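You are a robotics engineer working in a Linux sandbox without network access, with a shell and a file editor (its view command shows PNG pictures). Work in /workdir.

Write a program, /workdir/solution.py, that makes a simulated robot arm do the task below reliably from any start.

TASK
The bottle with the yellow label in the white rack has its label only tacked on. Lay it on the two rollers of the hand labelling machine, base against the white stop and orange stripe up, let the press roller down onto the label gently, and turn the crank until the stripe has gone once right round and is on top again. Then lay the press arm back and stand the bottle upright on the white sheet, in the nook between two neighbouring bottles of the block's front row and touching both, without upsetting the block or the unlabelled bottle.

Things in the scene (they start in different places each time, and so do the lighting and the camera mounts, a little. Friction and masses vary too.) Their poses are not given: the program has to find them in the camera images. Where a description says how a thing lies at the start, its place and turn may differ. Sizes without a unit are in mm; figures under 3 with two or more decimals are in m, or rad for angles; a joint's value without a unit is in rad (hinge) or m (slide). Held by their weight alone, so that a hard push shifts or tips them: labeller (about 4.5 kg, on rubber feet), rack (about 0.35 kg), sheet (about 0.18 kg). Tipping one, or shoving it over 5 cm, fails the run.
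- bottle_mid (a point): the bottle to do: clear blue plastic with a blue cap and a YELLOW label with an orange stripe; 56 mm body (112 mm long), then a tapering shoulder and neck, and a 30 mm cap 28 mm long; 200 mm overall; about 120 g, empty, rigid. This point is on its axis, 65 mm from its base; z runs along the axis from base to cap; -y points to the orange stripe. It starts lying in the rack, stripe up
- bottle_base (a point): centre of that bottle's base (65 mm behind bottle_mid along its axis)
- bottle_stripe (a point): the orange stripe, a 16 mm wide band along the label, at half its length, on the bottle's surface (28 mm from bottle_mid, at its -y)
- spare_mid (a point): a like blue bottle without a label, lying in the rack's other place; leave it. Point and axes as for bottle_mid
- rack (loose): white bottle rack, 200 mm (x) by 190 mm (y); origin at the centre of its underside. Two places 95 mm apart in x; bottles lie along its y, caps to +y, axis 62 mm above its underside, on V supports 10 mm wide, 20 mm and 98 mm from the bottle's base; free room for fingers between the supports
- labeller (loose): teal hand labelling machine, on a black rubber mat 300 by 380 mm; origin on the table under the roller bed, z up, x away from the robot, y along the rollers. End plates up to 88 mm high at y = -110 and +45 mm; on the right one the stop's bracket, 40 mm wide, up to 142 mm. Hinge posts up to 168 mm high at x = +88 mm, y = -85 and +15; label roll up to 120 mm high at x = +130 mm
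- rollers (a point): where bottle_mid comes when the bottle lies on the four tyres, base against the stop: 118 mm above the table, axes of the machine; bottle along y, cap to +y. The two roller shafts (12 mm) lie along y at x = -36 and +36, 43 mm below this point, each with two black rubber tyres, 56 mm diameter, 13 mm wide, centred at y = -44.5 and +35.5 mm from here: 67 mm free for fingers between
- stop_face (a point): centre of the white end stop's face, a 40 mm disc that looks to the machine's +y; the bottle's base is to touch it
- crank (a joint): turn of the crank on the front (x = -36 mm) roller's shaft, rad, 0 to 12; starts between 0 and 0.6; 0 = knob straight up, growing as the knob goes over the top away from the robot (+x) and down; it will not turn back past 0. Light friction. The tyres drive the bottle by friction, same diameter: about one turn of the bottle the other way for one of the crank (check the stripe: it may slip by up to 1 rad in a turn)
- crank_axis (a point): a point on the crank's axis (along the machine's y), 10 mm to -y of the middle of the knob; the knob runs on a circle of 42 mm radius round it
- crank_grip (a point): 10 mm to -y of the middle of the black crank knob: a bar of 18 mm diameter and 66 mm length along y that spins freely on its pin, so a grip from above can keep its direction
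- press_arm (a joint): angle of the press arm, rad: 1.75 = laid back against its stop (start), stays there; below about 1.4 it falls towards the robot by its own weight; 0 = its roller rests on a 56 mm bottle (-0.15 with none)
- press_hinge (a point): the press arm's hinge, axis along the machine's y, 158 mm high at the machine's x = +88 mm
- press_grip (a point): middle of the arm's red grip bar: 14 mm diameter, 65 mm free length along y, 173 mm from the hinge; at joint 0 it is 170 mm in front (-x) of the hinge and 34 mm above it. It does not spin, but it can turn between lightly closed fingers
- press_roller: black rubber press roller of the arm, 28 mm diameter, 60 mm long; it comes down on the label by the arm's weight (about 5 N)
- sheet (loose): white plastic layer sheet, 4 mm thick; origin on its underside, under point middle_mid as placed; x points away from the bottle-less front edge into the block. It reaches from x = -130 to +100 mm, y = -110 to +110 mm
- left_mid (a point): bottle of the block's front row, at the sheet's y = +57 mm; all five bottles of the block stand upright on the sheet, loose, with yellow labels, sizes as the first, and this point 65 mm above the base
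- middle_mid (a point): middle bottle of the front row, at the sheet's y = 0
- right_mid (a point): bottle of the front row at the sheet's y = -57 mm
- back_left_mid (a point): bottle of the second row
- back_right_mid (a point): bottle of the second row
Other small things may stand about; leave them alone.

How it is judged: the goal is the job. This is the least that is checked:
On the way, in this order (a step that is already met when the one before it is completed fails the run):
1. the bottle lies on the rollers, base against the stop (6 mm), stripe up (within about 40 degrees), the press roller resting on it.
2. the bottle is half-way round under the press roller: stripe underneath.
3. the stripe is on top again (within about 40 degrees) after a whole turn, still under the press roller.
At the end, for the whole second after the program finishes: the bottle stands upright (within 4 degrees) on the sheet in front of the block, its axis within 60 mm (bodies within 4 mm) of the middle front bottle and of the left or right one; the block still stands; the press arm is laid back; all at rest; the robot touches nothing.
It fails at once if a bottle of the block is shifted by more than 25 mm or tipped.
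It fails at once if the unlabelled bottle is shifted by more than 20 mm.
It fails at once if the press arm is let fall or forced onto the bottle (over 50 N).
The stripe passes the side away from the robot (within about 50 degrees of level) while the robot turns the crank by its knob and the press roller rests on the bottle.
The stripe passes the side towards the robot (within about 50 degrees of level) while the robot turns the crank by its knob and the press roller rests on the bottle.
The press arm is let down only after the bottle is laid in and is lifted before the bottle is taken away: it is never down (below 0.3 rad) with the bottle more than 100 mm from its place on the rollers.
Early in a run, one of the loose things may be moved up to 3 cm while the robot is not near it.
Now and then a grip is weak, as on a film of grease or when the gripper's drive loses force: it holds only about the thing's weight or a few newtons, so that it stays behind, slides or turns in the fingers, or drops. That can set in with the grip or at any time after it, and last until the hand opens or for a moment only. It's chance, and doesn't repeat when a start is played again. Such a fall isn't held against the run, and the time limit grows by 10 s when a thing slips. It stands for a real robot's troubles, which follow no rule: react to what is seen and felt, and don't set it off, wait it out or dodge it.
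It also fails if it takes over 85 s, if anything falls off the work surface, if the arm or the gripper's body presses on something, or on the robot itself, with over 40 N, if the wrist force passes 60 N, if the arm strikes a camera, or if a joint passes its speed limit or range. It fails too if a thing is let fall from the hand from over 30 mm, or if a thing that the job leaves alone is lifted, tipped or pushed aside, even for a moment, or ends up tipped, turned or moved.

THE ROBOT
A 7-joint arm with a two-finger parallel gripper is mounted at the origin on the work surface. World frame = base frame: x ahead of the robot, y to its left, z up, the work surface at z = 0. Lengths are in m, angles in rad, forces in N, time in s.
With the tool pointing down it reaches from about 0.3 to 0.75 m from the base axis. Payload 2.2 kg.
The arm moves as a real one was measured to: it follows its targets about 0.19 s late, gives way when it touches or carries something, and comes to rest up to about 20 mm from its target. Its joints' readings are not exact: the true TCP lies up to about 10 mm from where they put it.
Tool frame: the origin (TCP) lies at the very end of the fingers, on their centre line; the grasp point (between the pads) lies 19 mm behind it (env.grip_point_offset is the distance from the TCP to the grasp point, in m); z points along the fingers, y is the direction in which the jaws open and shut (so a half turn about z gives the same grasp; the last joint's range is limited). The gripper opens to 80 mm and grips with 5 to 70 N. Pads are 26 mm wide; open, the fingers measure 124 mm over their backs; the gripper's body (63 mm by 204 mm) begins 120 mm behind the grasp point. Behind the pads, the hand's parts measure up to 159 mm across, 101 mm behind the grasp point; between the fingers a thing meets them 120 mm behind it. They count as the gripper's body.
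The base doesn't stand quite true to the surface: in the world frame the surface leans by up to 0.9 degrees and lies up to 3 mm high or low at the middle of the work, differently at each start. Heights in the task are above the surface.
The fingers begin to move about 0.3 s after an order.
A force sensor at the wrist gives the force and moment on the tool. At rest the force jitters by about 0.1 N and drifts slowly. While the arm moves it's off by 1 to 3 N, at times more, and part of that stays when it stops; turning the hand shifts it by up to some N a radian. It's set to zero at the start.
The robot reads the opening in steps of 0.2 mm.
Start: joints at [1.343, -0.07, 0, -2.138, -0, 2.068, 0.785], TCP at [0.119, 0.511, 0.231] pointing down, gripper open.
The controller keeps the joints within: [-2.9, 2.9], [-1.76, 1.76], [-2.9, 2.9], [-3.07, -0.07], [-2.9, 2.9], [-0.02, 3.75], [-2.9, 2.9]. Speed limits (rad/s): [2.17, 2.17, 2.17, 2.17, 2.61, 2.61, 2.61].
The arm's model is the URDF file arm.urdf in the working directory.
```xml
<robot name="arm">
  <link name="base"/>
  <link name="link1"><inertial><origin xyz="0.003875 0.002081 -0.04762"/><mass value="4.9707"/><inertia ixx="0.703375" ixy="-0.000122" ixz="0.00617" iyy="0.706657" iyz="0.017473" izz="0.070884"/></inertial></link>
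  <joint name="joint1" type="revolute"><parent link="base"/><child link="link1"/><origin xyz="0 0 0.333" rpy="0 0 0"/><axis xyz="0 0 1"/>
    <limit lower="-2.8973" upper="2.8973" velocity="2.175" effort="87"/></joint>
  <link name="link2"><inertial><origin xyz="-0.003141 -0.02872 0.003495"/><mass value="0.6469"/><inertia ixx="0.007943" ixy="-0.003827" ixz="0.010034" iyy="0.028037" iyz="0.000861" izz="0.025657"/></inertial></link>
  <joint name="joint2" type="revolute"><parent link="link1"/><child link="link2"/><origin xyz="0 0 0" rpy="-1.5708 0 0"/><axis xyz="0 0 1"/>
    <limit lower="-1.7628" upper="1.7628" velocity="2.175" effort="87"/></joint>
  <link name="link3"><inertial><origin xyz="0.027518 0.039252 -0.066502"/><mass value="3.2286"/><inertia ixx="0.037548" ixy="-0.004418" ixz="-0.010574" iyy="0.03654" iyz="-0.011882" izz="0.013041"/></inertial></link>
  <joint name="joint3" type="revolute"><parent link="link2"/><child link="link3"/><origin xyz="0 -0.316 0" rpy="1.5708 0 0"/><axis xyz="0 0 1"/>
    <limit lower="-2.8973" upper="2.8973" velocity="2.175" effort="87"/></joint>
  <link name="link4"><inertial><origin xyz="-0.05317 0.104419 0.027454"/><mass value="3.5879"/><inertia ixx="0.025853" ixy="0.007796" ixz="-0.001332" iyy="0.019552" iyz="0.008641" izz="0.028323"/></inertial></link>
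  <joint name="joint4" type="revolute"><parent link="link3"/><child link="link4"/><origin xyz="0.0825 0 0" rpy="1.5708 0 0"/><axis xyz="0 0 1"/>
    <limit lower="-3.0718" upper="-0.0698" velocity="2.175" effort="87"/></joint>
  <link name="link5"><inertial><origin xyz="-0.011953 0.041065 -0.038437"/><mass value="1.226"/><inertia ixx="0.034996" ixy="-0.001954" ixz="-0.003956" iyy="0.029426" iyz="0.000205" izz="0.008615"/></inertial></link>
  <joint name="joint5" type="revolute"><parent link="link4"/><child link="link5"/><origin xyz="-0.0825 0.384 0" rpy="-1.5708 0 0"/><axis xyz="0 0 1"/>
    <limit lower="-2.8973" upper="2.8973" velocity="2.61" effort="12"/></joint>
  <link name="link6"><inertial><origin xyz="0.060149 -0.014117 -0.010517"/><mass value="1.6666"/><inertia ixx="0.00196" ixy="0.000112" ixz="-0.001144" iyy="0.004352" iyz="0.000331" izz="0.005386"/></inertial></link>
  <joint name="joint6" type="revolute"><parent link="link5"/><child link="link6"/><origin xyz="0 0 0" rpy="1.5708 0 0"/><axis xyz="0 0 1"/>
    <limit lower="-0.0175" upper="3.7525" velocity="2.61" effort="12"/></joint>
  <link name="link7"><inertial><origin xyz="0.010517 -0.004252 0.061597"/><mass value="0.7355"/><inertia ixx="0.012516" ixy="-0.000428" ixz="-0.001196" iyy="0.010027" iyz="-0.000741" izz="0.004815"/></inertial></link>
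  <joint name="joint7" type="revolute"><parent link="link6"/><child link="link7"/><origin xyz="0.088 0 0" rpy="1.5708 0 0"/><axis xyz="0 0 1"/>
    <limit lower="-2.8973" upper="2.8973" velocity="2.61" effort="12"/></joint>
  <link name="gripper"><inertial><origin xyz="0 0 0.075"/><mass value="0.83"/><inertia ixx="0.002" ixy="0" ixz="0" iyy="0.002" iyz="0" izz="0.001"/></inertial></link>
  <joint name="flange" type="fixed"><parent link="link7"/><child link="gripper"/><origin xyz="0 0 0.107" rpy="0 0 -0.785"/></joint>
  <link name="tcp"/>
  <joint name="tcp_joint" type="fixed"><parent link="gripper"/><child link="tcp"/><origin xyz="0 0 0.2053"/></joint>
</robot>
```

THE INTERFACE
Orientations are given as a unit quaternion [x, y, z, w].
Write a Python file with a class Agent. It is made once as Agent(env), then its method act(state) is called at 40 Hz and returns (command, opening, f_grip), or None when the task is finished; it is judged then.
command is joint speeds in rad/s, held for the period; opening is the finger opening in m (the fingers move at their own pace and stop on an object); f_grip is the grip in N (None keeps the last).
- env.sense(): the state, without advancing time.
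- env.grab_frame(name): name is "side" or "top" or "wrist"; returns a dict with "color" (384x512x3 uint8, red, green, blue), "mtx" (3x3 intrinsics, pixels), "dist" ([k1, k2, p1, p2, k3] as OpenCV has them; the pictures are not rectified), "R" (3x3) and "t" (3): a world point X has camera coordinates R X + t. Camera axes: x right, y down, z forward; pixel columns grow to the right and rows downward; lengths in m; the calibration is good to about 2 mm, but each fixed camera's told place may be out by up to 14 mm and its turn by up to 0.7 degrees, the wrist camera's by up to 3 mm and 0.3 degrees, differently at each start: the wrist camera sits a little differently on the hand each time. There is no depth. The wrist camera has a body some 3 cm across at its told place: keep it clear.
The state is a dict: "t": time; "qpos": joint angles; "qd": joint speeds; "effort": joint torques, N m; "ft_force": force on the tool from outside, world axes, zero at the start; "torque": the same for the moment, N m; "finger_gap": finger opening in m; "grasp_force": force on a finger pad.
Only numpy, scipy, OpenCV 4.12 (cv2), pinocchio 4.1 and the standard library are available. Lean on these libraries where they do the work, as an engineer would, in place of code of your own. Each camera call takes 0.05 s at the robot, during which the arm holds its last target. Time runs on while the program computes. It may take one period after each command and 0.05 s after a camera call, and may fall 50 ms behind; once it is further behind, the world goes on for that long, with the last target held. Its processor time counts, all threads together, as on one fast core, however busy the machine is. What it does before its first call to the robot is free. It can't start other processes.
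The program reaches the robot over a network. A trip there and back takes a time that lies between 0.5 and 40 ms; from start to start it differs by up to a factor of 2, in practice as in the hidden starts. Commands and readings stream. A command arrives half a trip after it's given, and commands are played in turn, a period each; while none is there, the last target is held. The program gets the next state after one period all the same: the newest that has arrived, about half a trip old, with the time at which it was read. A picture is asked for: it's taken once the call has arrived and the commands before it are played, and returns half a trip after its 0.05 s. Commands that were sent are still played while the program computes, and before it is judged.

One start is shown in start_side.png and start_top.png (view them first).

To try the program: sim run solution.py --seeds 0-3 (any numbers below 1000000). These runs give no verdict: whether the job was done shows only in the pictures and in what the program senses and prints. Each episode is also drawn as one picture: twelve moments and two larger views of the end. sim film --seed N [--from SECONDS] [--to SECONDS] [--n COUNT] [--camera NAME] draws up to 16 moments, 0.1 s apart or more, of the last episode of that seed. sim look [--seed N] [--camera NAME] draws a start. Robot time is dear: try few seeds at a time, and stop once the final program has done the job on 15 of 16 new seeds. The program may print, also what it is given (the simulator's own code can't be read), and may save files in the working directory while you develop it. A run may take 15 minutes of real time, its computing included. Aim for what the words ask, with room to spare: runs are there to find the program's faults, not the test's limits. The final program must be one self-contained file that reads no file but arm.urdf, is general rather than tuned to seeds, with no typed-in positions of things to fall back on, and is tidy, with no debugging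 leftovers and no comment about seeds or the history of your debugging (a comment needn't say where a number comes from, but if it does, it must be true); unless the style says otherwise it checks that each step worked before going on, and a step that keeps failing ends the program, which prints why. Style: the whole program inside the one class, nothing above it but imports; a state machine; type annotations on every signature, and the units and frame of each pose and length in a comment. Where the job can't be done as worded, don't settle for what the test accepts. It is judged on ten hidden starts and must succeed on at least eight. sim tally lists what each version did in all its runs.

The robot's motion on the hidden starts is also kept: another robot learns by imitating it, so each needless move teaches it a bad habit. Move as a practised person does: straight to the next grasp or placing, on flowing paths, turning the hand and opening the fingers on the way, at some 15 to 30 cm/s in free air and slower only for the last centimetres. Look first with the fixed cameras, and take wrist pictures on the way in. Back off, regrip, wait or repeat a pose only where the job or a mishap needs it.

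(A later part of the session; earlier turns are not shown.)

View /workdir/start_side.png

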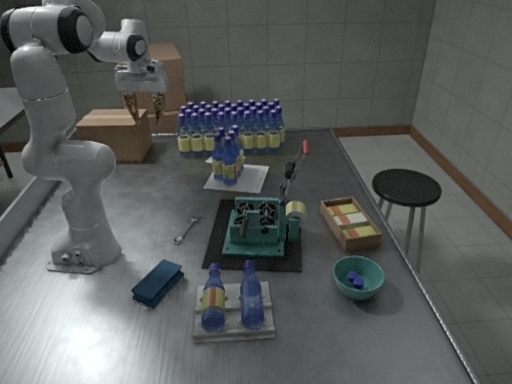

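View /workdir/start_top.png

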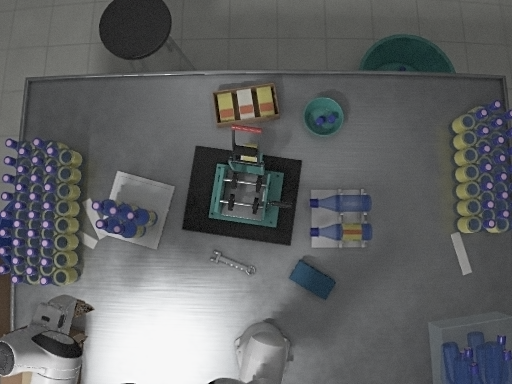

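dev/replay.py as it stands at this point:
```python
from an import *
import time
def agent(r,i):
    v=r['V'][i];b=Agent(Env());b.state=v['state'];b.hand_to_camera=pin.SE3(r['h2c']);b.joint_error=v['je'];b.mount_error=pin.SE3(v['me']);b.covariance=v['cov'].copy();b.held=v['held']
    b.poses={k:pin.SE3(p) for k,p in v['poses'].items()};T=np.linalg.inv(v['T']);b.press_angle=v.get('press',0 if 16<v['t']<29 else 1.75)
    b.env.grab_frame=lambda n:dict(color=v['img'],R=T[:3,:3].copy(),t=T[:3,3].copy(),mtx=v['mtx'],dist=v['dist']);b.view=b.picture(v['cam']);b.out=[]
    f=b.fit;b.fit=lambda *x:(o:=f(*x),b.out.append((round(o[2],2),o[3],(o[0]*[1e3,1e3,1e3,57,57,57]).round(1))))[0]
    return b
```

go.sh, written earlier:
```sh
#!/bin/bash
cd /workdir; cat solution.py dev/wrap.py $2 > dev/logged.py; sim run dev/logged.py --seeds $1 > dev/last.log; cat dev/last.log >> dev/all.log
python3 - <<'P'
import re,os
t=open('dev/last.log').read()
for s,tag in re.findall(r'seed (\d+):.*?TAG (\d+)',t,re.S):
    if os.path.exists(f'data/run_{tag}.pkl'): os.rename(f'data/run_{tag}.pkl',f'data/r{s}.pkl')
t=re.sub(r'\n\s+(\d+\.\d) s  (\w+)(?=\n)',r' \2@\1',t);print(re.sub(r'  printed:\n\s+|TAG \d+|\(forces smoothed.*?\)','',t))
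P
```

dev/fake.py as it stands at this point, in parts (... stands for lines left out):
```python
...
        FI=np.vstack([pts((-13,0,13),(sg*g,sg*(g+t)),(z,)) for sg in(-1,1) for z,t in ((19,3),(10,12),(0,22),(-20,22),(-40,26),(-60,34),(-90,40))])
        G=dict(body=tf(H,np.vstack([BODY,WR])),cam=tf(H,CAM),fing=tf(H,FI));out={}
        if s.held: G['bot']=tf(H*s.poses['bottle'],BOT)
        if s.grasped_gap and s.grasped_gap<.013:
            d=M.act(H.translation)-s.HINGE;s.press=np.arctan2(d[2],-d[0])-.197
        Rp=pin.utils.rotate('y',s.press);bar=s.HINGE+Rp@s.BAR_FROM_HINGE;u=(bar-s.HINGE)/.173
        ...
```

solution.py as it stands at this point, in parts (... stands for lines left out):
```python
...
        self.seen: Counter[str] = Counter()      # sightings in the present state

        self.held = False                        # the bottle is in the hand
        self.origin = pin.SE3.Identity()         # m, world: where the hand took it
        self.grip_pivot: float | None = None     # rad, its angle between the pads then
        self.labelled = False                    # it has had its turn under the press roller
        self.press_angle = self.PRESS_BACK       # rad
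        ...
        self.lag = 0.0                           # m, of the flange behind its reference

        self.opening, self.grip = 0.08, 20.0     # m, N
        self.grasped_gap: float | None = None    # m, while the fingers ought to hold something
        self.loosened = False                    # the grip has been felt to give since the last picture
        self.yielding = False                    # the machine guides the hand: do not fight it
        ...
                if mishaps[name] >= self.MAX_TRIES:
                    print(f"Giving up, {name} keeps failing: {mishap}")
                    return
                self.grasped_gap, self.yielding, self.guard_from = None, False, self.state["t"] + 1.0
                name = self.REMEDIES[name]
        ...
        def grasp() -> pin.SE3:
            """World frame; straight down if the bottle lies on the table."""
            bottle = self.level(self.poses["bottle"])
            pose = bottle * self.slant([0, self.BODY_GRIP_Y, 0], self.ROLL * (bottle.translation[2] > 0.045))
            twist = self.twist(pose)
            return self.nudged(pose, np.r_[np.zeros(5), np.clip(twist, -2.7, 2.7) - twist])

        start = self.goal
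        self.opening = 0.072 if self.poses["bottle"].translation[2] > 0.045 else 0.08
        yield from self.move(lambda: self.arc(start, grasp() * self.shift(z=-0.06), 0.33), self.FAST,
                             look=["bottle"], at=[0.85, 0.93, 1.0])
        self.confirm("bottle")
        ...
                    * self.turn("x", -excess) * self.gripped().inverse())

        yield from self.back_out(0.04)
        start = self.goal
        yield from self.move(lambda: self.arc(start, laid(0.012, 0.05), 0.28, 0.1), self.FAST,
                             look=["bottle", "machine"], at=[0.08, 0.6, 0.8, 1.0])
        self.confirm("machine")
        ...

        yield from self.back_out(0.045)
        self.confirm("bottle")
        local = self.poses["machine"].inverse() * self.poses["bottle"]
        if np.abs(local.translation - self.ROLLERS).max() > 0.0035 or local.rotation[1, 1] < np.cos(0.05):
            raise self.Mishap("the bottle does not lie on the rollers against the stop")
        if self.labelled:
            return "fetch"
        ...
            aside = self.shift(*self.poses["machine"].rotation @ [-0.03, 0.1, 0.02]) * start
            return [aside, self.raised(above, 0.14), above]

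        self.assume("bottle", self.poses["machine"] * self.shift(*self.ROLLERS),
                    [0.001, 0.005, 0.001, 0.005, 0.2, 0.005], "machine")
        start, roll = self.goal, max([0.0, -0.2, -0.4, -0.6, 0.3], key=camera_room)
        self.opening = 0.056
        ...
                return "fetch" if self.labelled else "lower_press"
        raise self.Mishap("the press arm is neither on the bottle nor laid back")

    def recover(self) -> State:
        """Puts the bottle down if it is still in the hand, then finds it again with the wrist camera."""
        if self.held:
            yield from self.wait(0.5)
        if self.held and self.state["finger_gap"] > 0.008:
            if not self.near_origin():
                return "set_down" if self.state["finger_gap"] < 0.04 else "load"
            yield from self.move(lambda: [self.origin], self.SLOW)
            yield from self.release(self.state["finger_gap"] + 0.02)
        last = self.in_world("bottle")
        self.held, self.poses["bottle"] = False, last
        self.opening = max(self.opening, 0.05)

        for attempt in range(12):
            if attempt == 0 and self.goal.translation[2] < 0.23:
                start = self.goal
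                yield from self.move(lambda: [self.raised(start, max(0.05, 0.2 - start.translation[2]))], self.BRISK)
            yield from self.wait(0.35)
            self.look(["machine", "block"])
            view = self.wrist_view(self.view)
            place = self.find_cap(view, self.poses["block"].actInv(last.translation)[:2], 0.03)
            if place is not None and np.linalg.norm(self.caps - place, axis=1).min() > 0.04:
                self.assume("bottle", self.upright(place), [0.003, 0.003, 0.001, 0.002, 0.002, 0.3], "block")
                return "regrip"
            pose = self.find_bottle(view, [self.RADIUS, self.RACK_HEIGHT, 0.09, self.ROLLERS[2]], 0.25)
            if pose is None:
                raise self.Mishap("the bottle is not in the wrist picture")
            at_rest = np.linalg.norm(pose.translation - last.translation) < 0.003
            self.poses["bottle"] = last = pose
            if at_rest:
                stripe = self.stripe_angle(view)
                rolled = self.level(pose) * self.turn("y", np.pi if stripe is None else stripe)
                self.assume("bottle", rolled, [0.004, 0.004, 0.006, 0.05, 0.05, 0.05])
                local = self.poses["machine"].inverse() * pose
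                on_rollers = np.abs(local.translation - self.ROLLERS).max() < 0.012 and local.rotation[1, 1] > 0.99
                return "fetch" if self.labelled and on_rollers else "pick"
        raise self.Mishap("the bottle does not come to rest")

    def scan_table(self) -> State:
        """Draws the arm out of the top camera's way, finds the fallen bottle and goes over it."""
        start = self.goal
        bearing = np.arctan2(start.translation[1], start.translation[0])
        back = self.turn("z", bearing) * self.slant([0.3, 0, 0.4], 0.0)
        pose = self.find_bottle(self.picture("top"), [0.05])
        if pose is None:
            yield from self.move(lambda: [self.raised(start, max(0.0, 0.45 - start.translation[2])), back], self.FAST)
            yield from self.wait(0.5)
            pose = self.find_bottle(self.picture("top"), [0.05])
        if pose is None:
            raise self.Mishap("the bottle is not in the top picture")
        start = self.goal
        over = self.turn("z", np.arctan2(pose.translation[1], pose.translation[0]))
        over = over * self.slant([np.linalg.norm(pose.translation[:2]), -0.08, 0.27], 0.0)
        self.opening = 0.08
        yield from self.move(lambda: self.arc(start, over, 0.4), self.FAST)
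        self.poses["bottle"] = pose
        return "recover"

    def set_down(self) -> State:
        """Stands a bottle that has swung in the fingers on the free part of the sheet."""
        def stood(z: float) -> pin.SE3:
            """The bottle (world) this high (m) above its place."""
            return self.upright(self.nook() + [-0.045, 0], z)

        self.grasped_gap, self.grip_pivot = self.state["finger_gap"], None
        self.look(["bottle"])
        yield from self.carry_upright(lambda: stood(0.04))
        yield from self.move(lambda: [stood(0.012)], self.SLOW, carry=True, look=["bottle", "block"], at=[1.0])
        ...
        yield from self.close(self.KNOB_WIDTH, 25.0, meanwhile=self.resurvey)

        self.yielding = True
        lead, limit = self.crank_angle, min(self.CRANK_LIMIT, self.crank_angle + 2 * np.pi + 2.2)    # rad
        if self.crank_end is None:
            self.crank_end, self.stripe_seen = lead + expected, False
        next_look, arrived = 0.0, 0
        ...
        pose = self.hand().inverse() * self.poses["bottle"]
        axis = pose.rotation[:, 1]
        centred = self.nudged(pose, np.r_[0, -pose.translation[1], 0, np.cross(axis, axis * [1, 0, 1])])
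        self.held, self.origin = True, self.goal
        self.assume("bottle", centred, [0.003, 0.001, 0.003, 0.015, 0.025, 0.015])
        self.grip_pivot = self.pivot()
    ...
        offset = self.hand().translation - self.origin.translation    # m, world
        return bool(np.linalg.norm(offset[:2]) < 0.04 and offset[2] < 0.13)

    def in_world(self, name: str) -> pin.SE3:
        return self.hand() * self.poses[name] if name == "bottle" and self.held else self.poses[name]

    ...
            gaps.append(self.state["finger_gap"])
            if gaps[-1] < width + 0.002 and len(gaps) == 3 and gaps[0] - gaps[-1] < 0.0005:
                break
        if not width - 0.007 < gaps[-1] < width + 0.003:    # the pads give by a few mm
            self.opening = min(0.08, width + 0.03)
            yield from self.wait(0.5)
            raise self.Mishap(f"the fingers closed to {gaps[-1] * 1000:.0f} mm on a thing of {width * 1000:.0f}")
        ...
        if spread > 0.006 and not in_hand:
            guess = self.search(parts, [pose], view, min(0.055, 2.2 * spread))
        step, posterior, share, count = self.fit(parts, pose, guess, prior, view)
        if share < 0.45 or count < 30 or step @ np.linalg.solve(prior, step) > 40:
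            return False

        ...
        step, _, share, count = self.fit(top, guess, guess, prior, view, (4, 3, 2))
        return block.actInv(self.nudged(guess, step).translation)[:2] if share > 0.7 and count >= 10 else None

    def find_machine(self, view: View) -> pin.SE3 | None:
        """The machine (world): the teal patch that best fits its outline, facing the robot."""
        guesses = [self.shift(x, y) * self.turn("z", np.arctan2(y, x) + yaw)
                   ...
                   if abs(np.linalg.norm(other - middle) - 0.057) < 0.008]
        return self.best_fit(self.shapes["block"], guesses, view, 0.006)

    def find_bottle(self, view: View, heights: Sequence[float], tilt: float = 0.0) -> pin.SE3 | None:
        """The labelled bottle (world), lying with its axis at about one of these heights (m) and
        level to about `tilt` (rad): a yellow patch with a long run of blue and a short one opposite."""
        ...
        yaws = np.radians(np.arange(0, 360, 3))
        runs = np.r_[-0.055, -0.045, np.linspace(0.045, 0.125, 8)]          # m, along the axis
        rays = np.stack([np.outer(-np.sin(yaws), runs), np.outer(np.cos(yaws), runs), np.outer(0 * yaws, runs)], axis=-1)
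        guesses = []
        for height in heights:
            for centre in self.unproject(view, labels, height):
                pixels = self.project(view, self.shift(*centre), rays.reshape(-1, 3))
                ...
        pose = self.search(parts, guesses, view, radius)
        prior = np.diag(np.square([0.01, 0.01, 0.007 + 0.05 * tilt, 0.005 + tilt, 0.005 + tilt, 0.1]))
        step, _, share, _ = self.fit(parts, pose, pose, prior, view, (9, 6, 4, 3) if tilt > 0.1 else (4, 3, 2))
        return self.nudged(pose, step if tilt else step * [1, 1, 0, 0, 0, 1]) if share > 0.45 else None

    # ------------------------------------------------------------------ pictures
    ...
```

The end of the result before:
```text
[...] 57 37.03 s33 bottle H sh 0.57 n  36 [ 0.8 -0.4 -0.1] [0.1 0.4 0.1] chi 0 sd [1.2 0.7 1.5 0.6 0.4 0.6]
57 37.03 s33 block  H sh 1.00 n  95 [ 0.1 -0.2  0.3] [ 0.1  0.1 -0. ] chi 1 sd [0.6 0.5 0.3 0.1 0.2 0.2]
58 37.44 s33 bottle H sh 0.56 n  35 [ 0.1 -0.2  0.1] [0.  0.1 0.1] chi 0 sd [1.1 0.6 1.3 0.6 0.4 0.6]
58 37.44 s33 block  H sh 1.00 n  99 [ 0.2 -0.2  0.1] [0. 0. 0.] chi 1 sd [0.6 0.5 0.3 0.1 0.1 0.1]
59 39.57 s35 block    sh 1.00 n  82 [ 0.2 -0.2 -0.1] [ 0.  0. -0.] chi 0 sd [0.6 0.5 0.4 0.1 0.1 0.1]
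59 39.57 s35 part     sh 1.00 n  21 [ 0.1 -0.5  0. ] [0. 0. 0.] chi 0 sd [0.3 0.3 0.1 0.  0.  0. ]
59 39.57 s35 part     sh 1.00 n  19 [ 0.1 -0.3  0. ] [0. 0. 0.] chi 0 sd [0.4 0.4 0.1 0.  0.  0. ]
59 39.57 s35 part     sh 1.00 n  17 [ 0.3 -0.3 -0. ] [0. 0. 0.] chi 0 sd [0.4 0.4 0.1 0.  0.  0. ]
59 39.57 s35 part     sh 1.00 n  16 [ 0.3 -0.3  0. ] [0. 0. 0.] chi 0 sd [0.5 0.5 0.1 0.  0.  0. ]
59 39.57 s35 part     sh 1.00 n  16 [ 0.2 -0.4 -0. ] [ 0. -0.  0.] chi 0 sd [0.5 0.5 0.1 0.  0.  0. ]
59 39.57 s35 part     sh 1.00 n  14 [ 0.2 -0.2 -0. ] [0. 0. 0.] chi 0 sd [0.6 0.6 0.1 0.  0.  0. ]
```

View /workdir/pics/a.png

View /workdir/pics/c.png

View /workdir/pics/d.png

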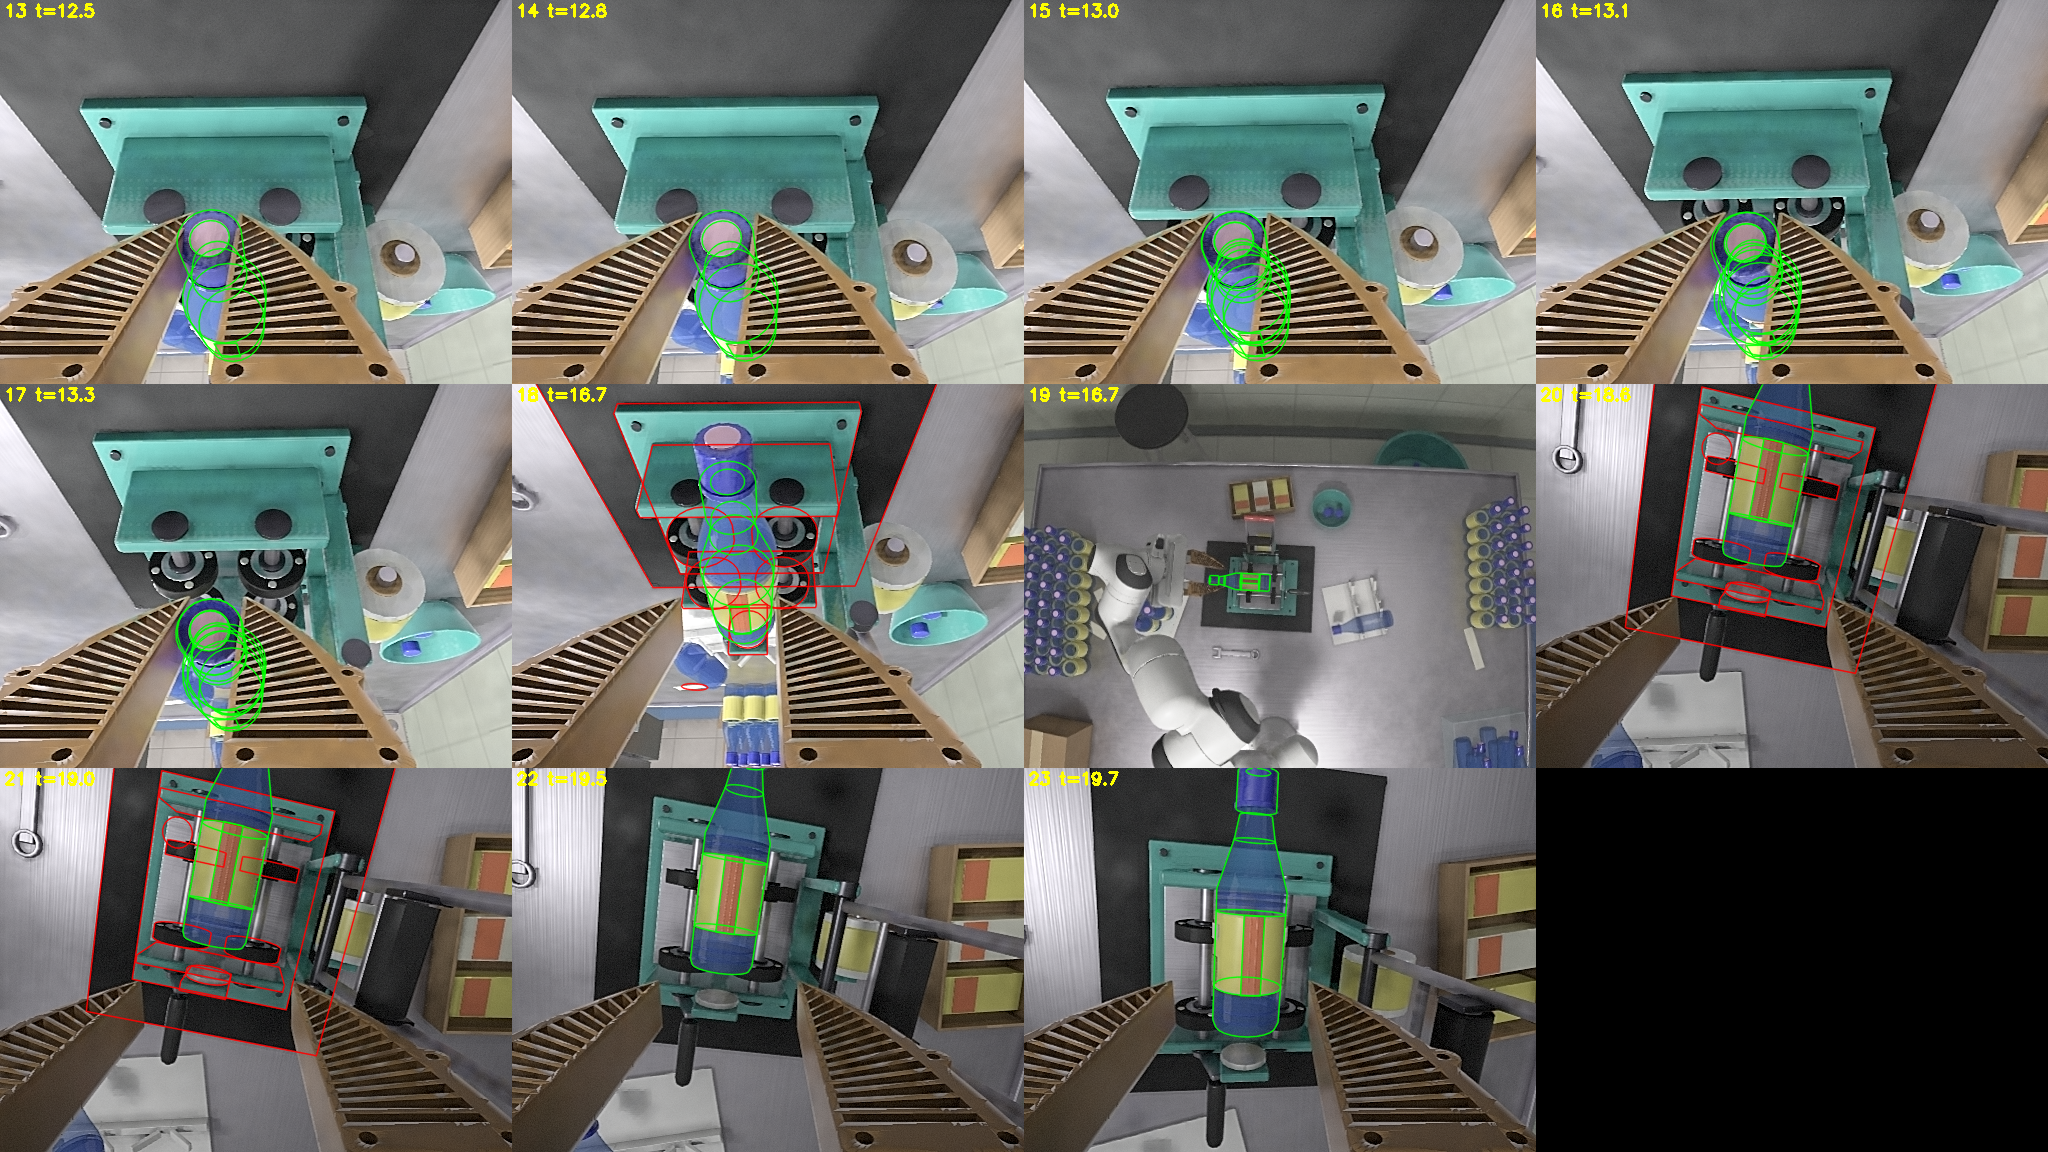

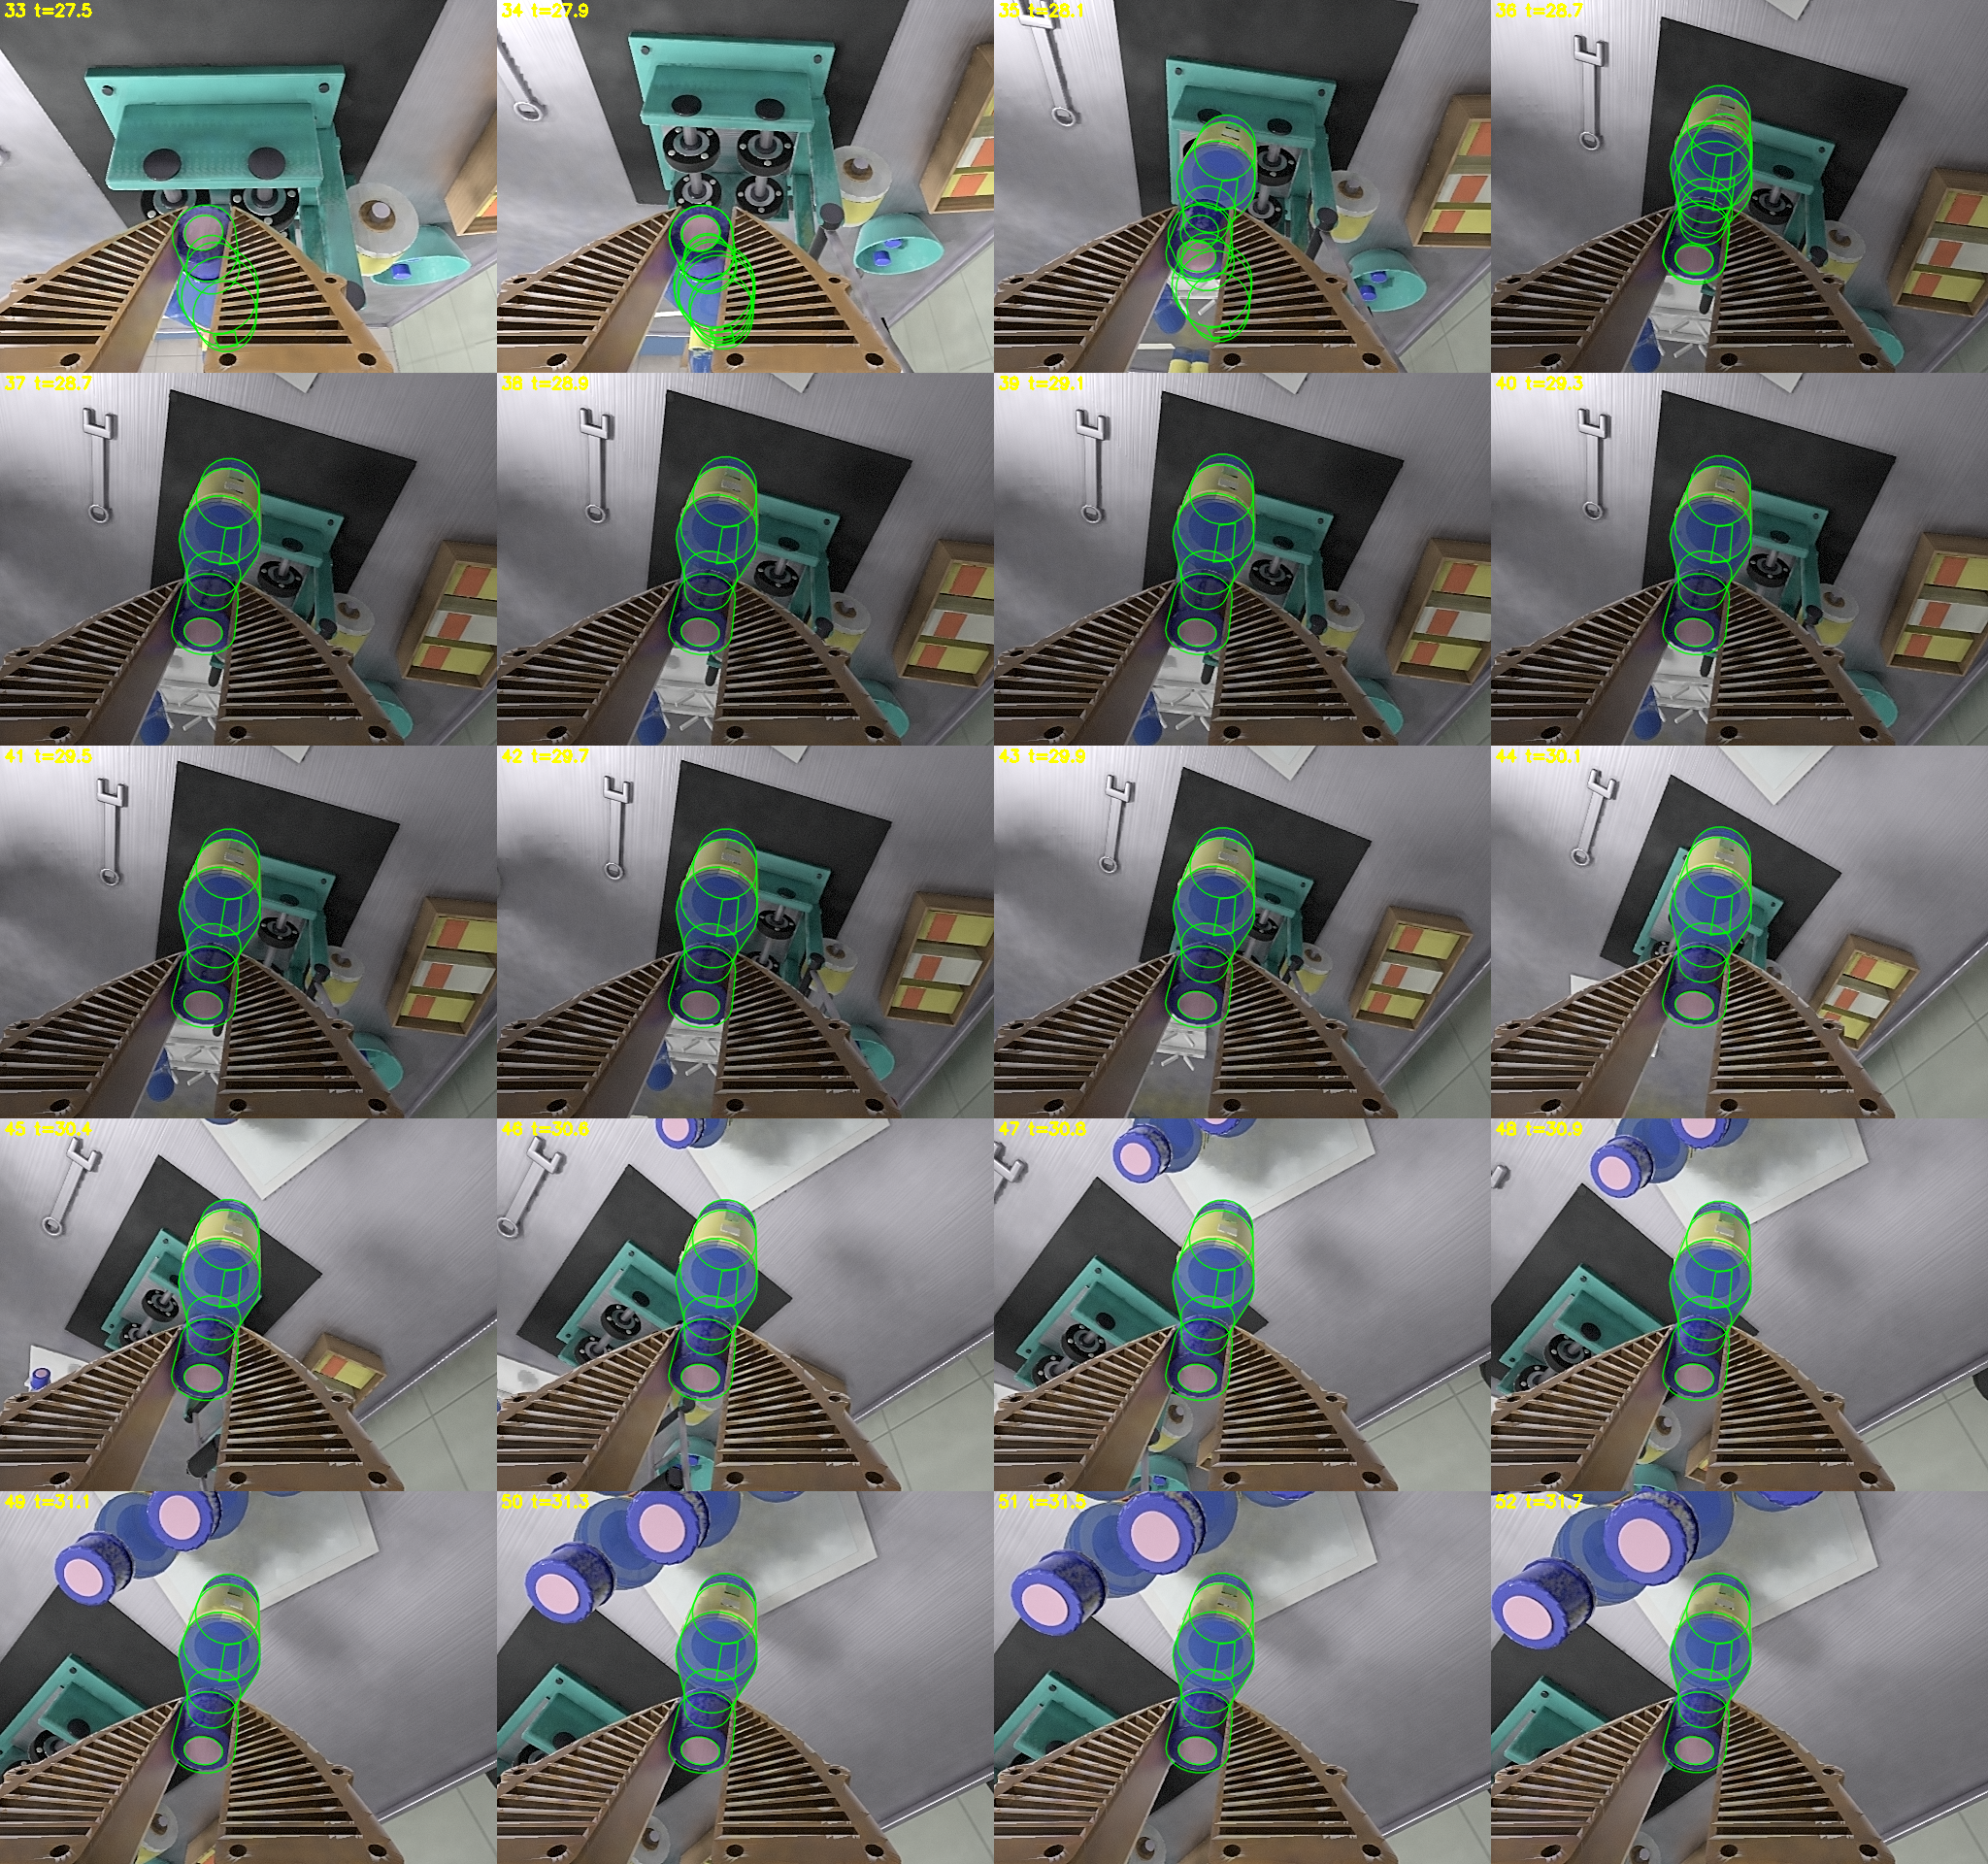

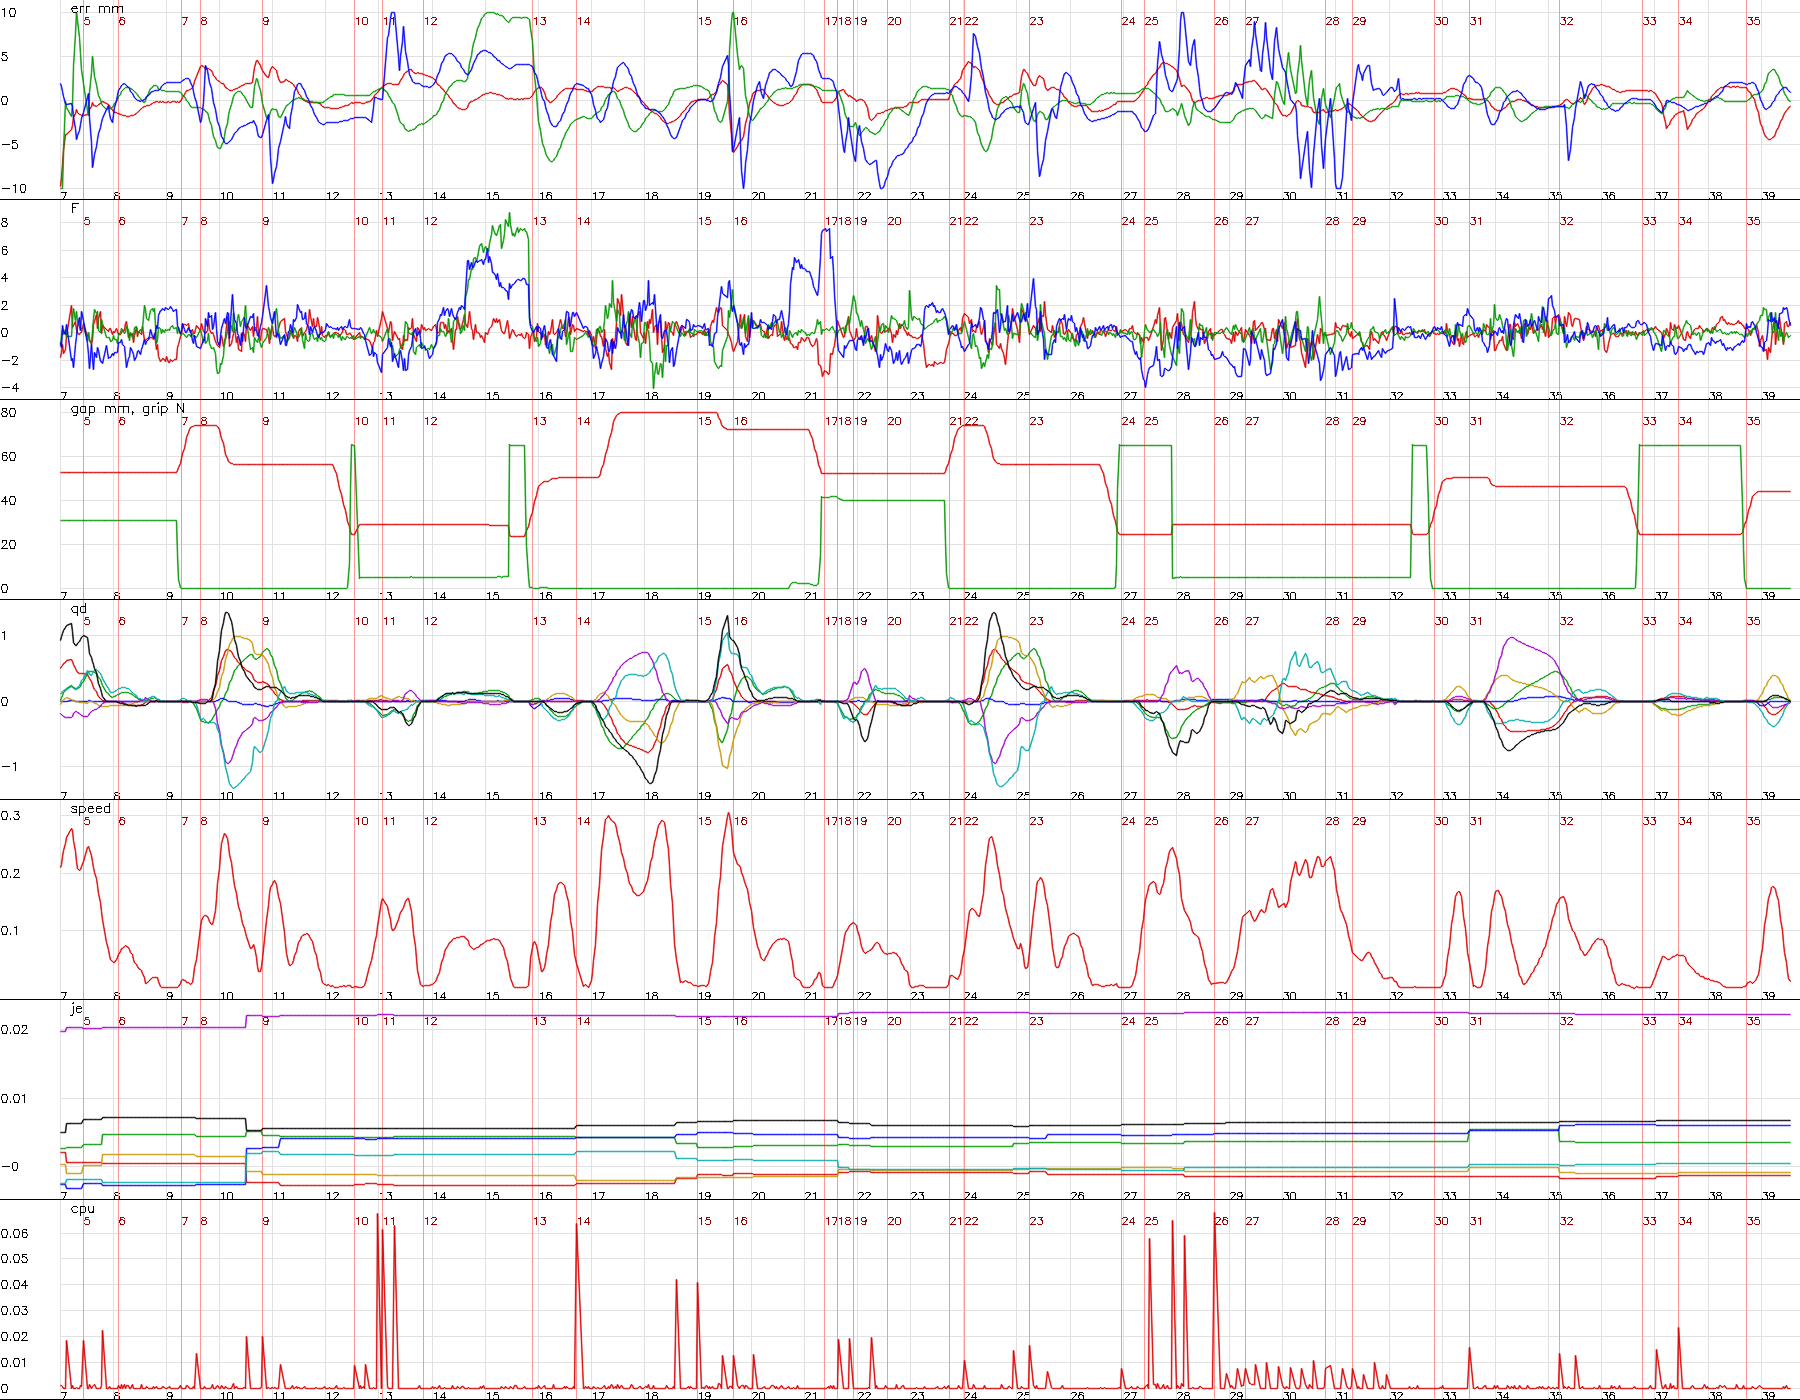

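```bash
cd /workdir && python3 - <<'P'
s=open('solution.py').read()
def rep(a,b,n=1):
    global s
    assert s.count(a)==n,(a,s.count(a));s=s.replace(a,b)
def between(a,b,new):
    global s
    i=s.index(a);j=s.index(b,i);s=s[:i]+new+s[j:]
# gap limits
s=s.replace('grasped_gap','least_gap')
rep('# m, while the fingers ought to hold something','# m: while gripping, any less means an empty hand')
rep('self.state["finger_gap"] < self.least_gap - 0.005','self.state["finger_gap"] < self.least_gap')
rep('''        if not width - 0.007 < gaps[-1] < width + 0.003:    # the pads give by a few mm
''','''        least = width - 0.004 - 1e-4 * force    # m: the pads give
        if not least < gaps[-1] < width + 0.003:
''')
rep("self.least_gap = gaps[-1]","self.least_gap = least")
rep('self.least_gap, self.grip_pivot = self.state["finger_gap"], None','self.least_gap, self.grip_pivot = self.CAP_WIDTH / 2, None')
rep("share < 0.45 or count < 30 or","share < 0.45 or count < (22 if in_hand else 30) or")
# on the rollers
rep('''    def in_world(self''','''    def from_stop(self) -> float | None:
        """How far (m) the bottle's base is from the stop, if it lies on the rollers."""
        local = self.poses["machine"].inverse() * self.poses["bottle"]
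        x, y, z = local.translation - self.ROLLERS    # m, machine frame
        return y if np.hypot(x, z) < 0.006 and abs(y) < 0.035 and local.rotation[1, 1] > np.cos(0.06) else None

    def in_world(self''')
rep('''        local = self.poses["machine"].inverse() * self.poses["bottle"]
        if np.abs(local.translation - self.ROLLERS).max() > 0.0035 or local.rotation[1, 1] < np.cos(0.05):
''','''        if self.from_stop() is None or self.from_stop() > 0.003:
''')
rep('''            pose = bottle * self.slant([0, self.BODY_GRIP_Y, 0], self.ROLL * (bottle.translation[2] > 0.045))''',
'''            pose = bottle * self.slant([0, along, 0], 0.0 if on_table else self.ROLL)''')
rep('''        start = self.goal
        self.opening = 0.072 if self.poses["bottle"].translation[2] > 0.045 else 0.08
''','''        start, on_table = self.goal, self.poses["bottle"].translation[2] < 0.045
        along = self.BODY_GRIP_Y - (self.from_stop() or 0.0)    # m, bottle frame
        self.opening = 0.08 if on_table else 0.072
''')
rep('''        self.assume("bottle", self.poses["machine"] * self.shift(*self.ROLLERS),
''','''        self.assume("bottle", self.poses["machine"] * self.shift(*self.ROLLERS + [0, self.from_stop() or 0.0, 0]),
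''')
between('    def recover(self)','    def set_down(self)','''    def recover(self) -> State:
        """Puts the bottle down if it is still in the hand, then finds it again with the wrist camera."""
        last = self.in_world("bottle")    # m, world
        if self.held:
            yield from self.wait(0.45)
        if self.held and self.state["finger_gap"] > self.CAP_WIDTH / 2:
            if not self.near_origin():
                return "set_down" if self.state["finger_gap"] < 0.04 else "load"
            self.yielding = True
            yield from self.move(lambda: [self.origin], self.SLOW)
            yield from self.release(self.state["finger_gap"] + 0.02)
        self.held, self.poses["bottle"] = False, last

        self.opening = max(self.opening, 0.044)
        if self.goal.translation[2] < 0.25:
            behind = self.goal * self.shift(z=-0.06)
            above = self.raised(behind, max(0.02, 0.2 - behind.translation[2]))
            yield from self.move(lambda: [behind, above], self.BRISK)
        self.opening = 0.08
        yield from self.wait(0.3)
        for _ in range(15):
            yield from self.wait(0.3)
            self.look(["machine", "block"])
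            view = self.wrist_view(self.view)
            place = self.find_standing(view, last)
            if place is not None:
                self.assume("bottle", self.upright(place), [0.003, 0.003, 0.001, 0.002, 0.002, 0.3], "block")
                return "regrip"
            pose = self.find_fallen(view, [self.RADIUS, self.RACK_HEIGHT, 0.09, self.ROLLERS[2]], 0.25)
            if pose is None:
                raise self.Mishap("the bottle is not in the wrist picture")
            at_rest = np.linalg.norm(pose.translation - last.translation) < 0.003
            self.poses["bottle"] = last = pose
            if at_rest:
                stripe = self.stripe_angle(view)
                rolled = self.level(pose) * self.turn("y", np.pi if stripe is None else stripe)
                self.assume("bottle", rolled, [0.004, 0.004, 0.006, 0.05, 0.05, 0.05])
                return "fetch" if self.labelled and self.from_stop() is not None else "pick"
        raise self.Mishap("the bottle does not come to rest")

    def scan_table(self) -> State:
        """Finds the lost bottle with the top camera, if need be with the arm drawn back, and goes over it."""
        def find() -> pin.SE3 | None:
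            """World frame."""
            view = self.picture("top")
            place = self.find_standing(view, self.poses["bottle"])
            return self.find_fallen(view, [0.05]) if place is None else self.upright(place)

        def over(point: np.ndarray, radius: float, height: float) -> pin.SE3:
            """The hand (world) pointing down at this radius and height (m), looking towards the point."""
            return self.turn("z", np.arctan2(point[1], point[0])) * self.slant([radius, -0.03, height], 0.0)

        start, pose = self.goal, find()
        if pose is None:
            back = over(start.translation, 0.3, 0.4)
            yield from self.move(lambda: [self.raised(start, max(0.0, 0.45 - start.translation[2])), back], self.FAST)
            yield from self.wait(0.5)
            start, pose = self.goal, find()
        if pose is None:
            raise self.Mishap("the bottle is not in the top picture")
        self.poses["bottle"] = pose
        end = over(pose.translation, min(0.68, np.linalg.norm(pose.translation[:2])), 0.28)
        yield from self.move(lambda: self.arc(start, end, 0.36, 0.08), self.FAST)
        return "recover"

''')
rep('''    def find_machine(self''','''    def find_standing(self, view: View, near: pin.SE3) -> np.ndarray | None:
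        """Where (m, block frame) a bottle that is not of the block stands, around a pose (world)."""
        centre = self.poses["block"].actInv(near.translation)[:2]
        for offset in itertools.product((0.0, -0.04, 0.04), repeat=2):
            place = self.find_cap(view, centre + offset, 0.022)
            if place is not None and np.linalg.norm(self.caps - place, axis=1).min() > 0.04:
                return place
        return None

    def find_fallen(self, view: View, heights: Sequence[float], tilt: float = 0.0) -> pin.SE3 | None:
        """As `find_bottle`, but blind to the block, and also trying the place where it last lay."""
        for cap in self.caps:
            view = self.covered(view, self.shapes["bottle"], self.upright(cap))
        return self.find_bottle(view, heights, tilt, [self.rest])

    def find_machine(self''')
rep('''    def find_bottle(self, view: View, heights: Sequence[float], tilt: float = 0.0) -> pin.SE3 | None:''',
'''    def find_bottle(self, view: View, heights: Sequence[float], tilt: float = 0.0,
                    likely: Sequence[pin.SE3] = ()) -> pin.SE3 | None:''')
rep('''        guesses = []
        for height''','''        guesses = list(likely)
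        for height''')
rep("if share > 0.45 else None","if share > 0.5 else None")
rep('''        self.origin = pin.SE3.Identity()         # m, world: where the hand took it
''','''        self.rest = pin.SE3.Identity()           # m, world: where it was when last taken
        self.origin = pin.SE3.Identity()         # m, world: where the hand was then
''')
rep('self.held, self.origin = True, self.goal','self.held, self.rest, self.origin = True, self.poses["bottle"], self.goal')
rep('''        lead, limit = self.crank_angle, min(self.CRANK_LIMIT, self.crank_angle + 2 * np.pi + 2.2)    # rad
''','''        lead = self.crank_angle    # rad, where the hand is being led
        limit = min(lead + 2 * np.pi + 2.2, self.CRANK_LIMIT - (2 * np.pi - expected))    # rad: keeps a turn for the label
''')
open('solution.py','w').write(s)
P
sed -i 's/grasped_gap and s.grasped_gap<.013/least_gap and s.least_gap<.01/' dev/fake.py
cat > dev/inj2.py <<'P'

_B2=Agent
class Agent(_B2):
    # dev only: lets the bottle go in mid carry
    n=0;t0=None
    def take_bottle(s,w,f):
        yield from super().take_bottle(w,f)
        s.n+=1;s.t0=s.state['t']
    def raise_press(s):
        yield;return 'done'
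    def act(s,st):
        r=super().act(st)
        if r is None: return r
        if s.n==1 and s.t0+.75<st['t']<s.t0+1.0: return r[0],.062,5.
        return r
P
cd dev; python3 -c "
from replay import *
r=R(6)
print([round(l['grasp_force']) for l in r['L'] if 5<l['t']<9.5][::4])
for i in (18,20,54):
  b=agent(r,i);b.press_angle=1.75;b.rest=b.poses['machine']*b.shift(*b.ROLLERS);v=b.wrist_view(b.view);t=time.time()
  print(i,b.find_standing(v,b.poses['bottle']),round(time.time()-t,3));p=b.find_fallen(v,[.028,.062,.09,.118],.25);print(round(time.time()-t,3),b.out[-1:])
  if p is not None: b.poses['bottle']=p;print(b.from_stop())
r=R(1)
for i in (30,31,34):
  b=agent(r,i);b.rest=b.poses['machine']*b.shift(*b.ROLLERS);v=b.wrist_view(b.view);print(i,b.find_standing(v,b.in_world('bottle')),b.find_fallen(v,[.028,.062,.09,.118],.25),b.out[-1:])
"; ./go.sh 7 dev/inj2.py
```

```text
[0, 0, 14, 40, 35, 31, 31, 31, 31, 31, 31, 31, 31, 31, 31, 31, 31, 31, 31, 31, 31, 31, 31, 31, 31, 31, 31, 31, 31, 31, 31, 31, 31, 31, 31, 31, 31, 31, 31, 31, 0, 0, 0]
18 [-0.1796  0.3826] 0.004
0.028 [(0.4, 82, array([-0.4,  1.6, -2.3,  0. ,  0.7, -0.7]))]
20 None 0.021
0.046 [(0.91, 171, array([ 0.7,  0. ,  3.7, -2.6,  0.4,  2.6]))]
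0.028975752476311872
54 [-0.0988  0.0334] 0.003
0.025 [(0.14, 24, array([ 4.5,  6.1, 10.9,  2.7, -2.5, -4.8]))]
30 None None [(0.17, 11, array([ -2.2,   2. ,  -6.7,   1.8, -15.7,   1.1]))]
31 None None [(0.15, 19, array([ 1.4, -1.4,  2.6, -2.5, -2.1,  3.1]))]
34 [-0.0491  0.0288] None [(0.0, 0, array([ 0.,  0.,  0.,  0., -0., -0.]))]
seed 7: ran (35.89 s, 0.15 s of it while the program computed)
  peaks : {'wrist_N': 5.74, 'joint_speed': 0.61}
  printed: survey@0.0
     pick@0.2 load@5.7
      7.3 s  load: it slipped from the fingers recover@7.3 pick@8.7 load@11.2 align@15.6 lower_press@19.9 crank@26.5 raise_press@34.5 done@34.5
seed 7 drawn, picture: /workdir/pics/film_35_7.png
1 run
```

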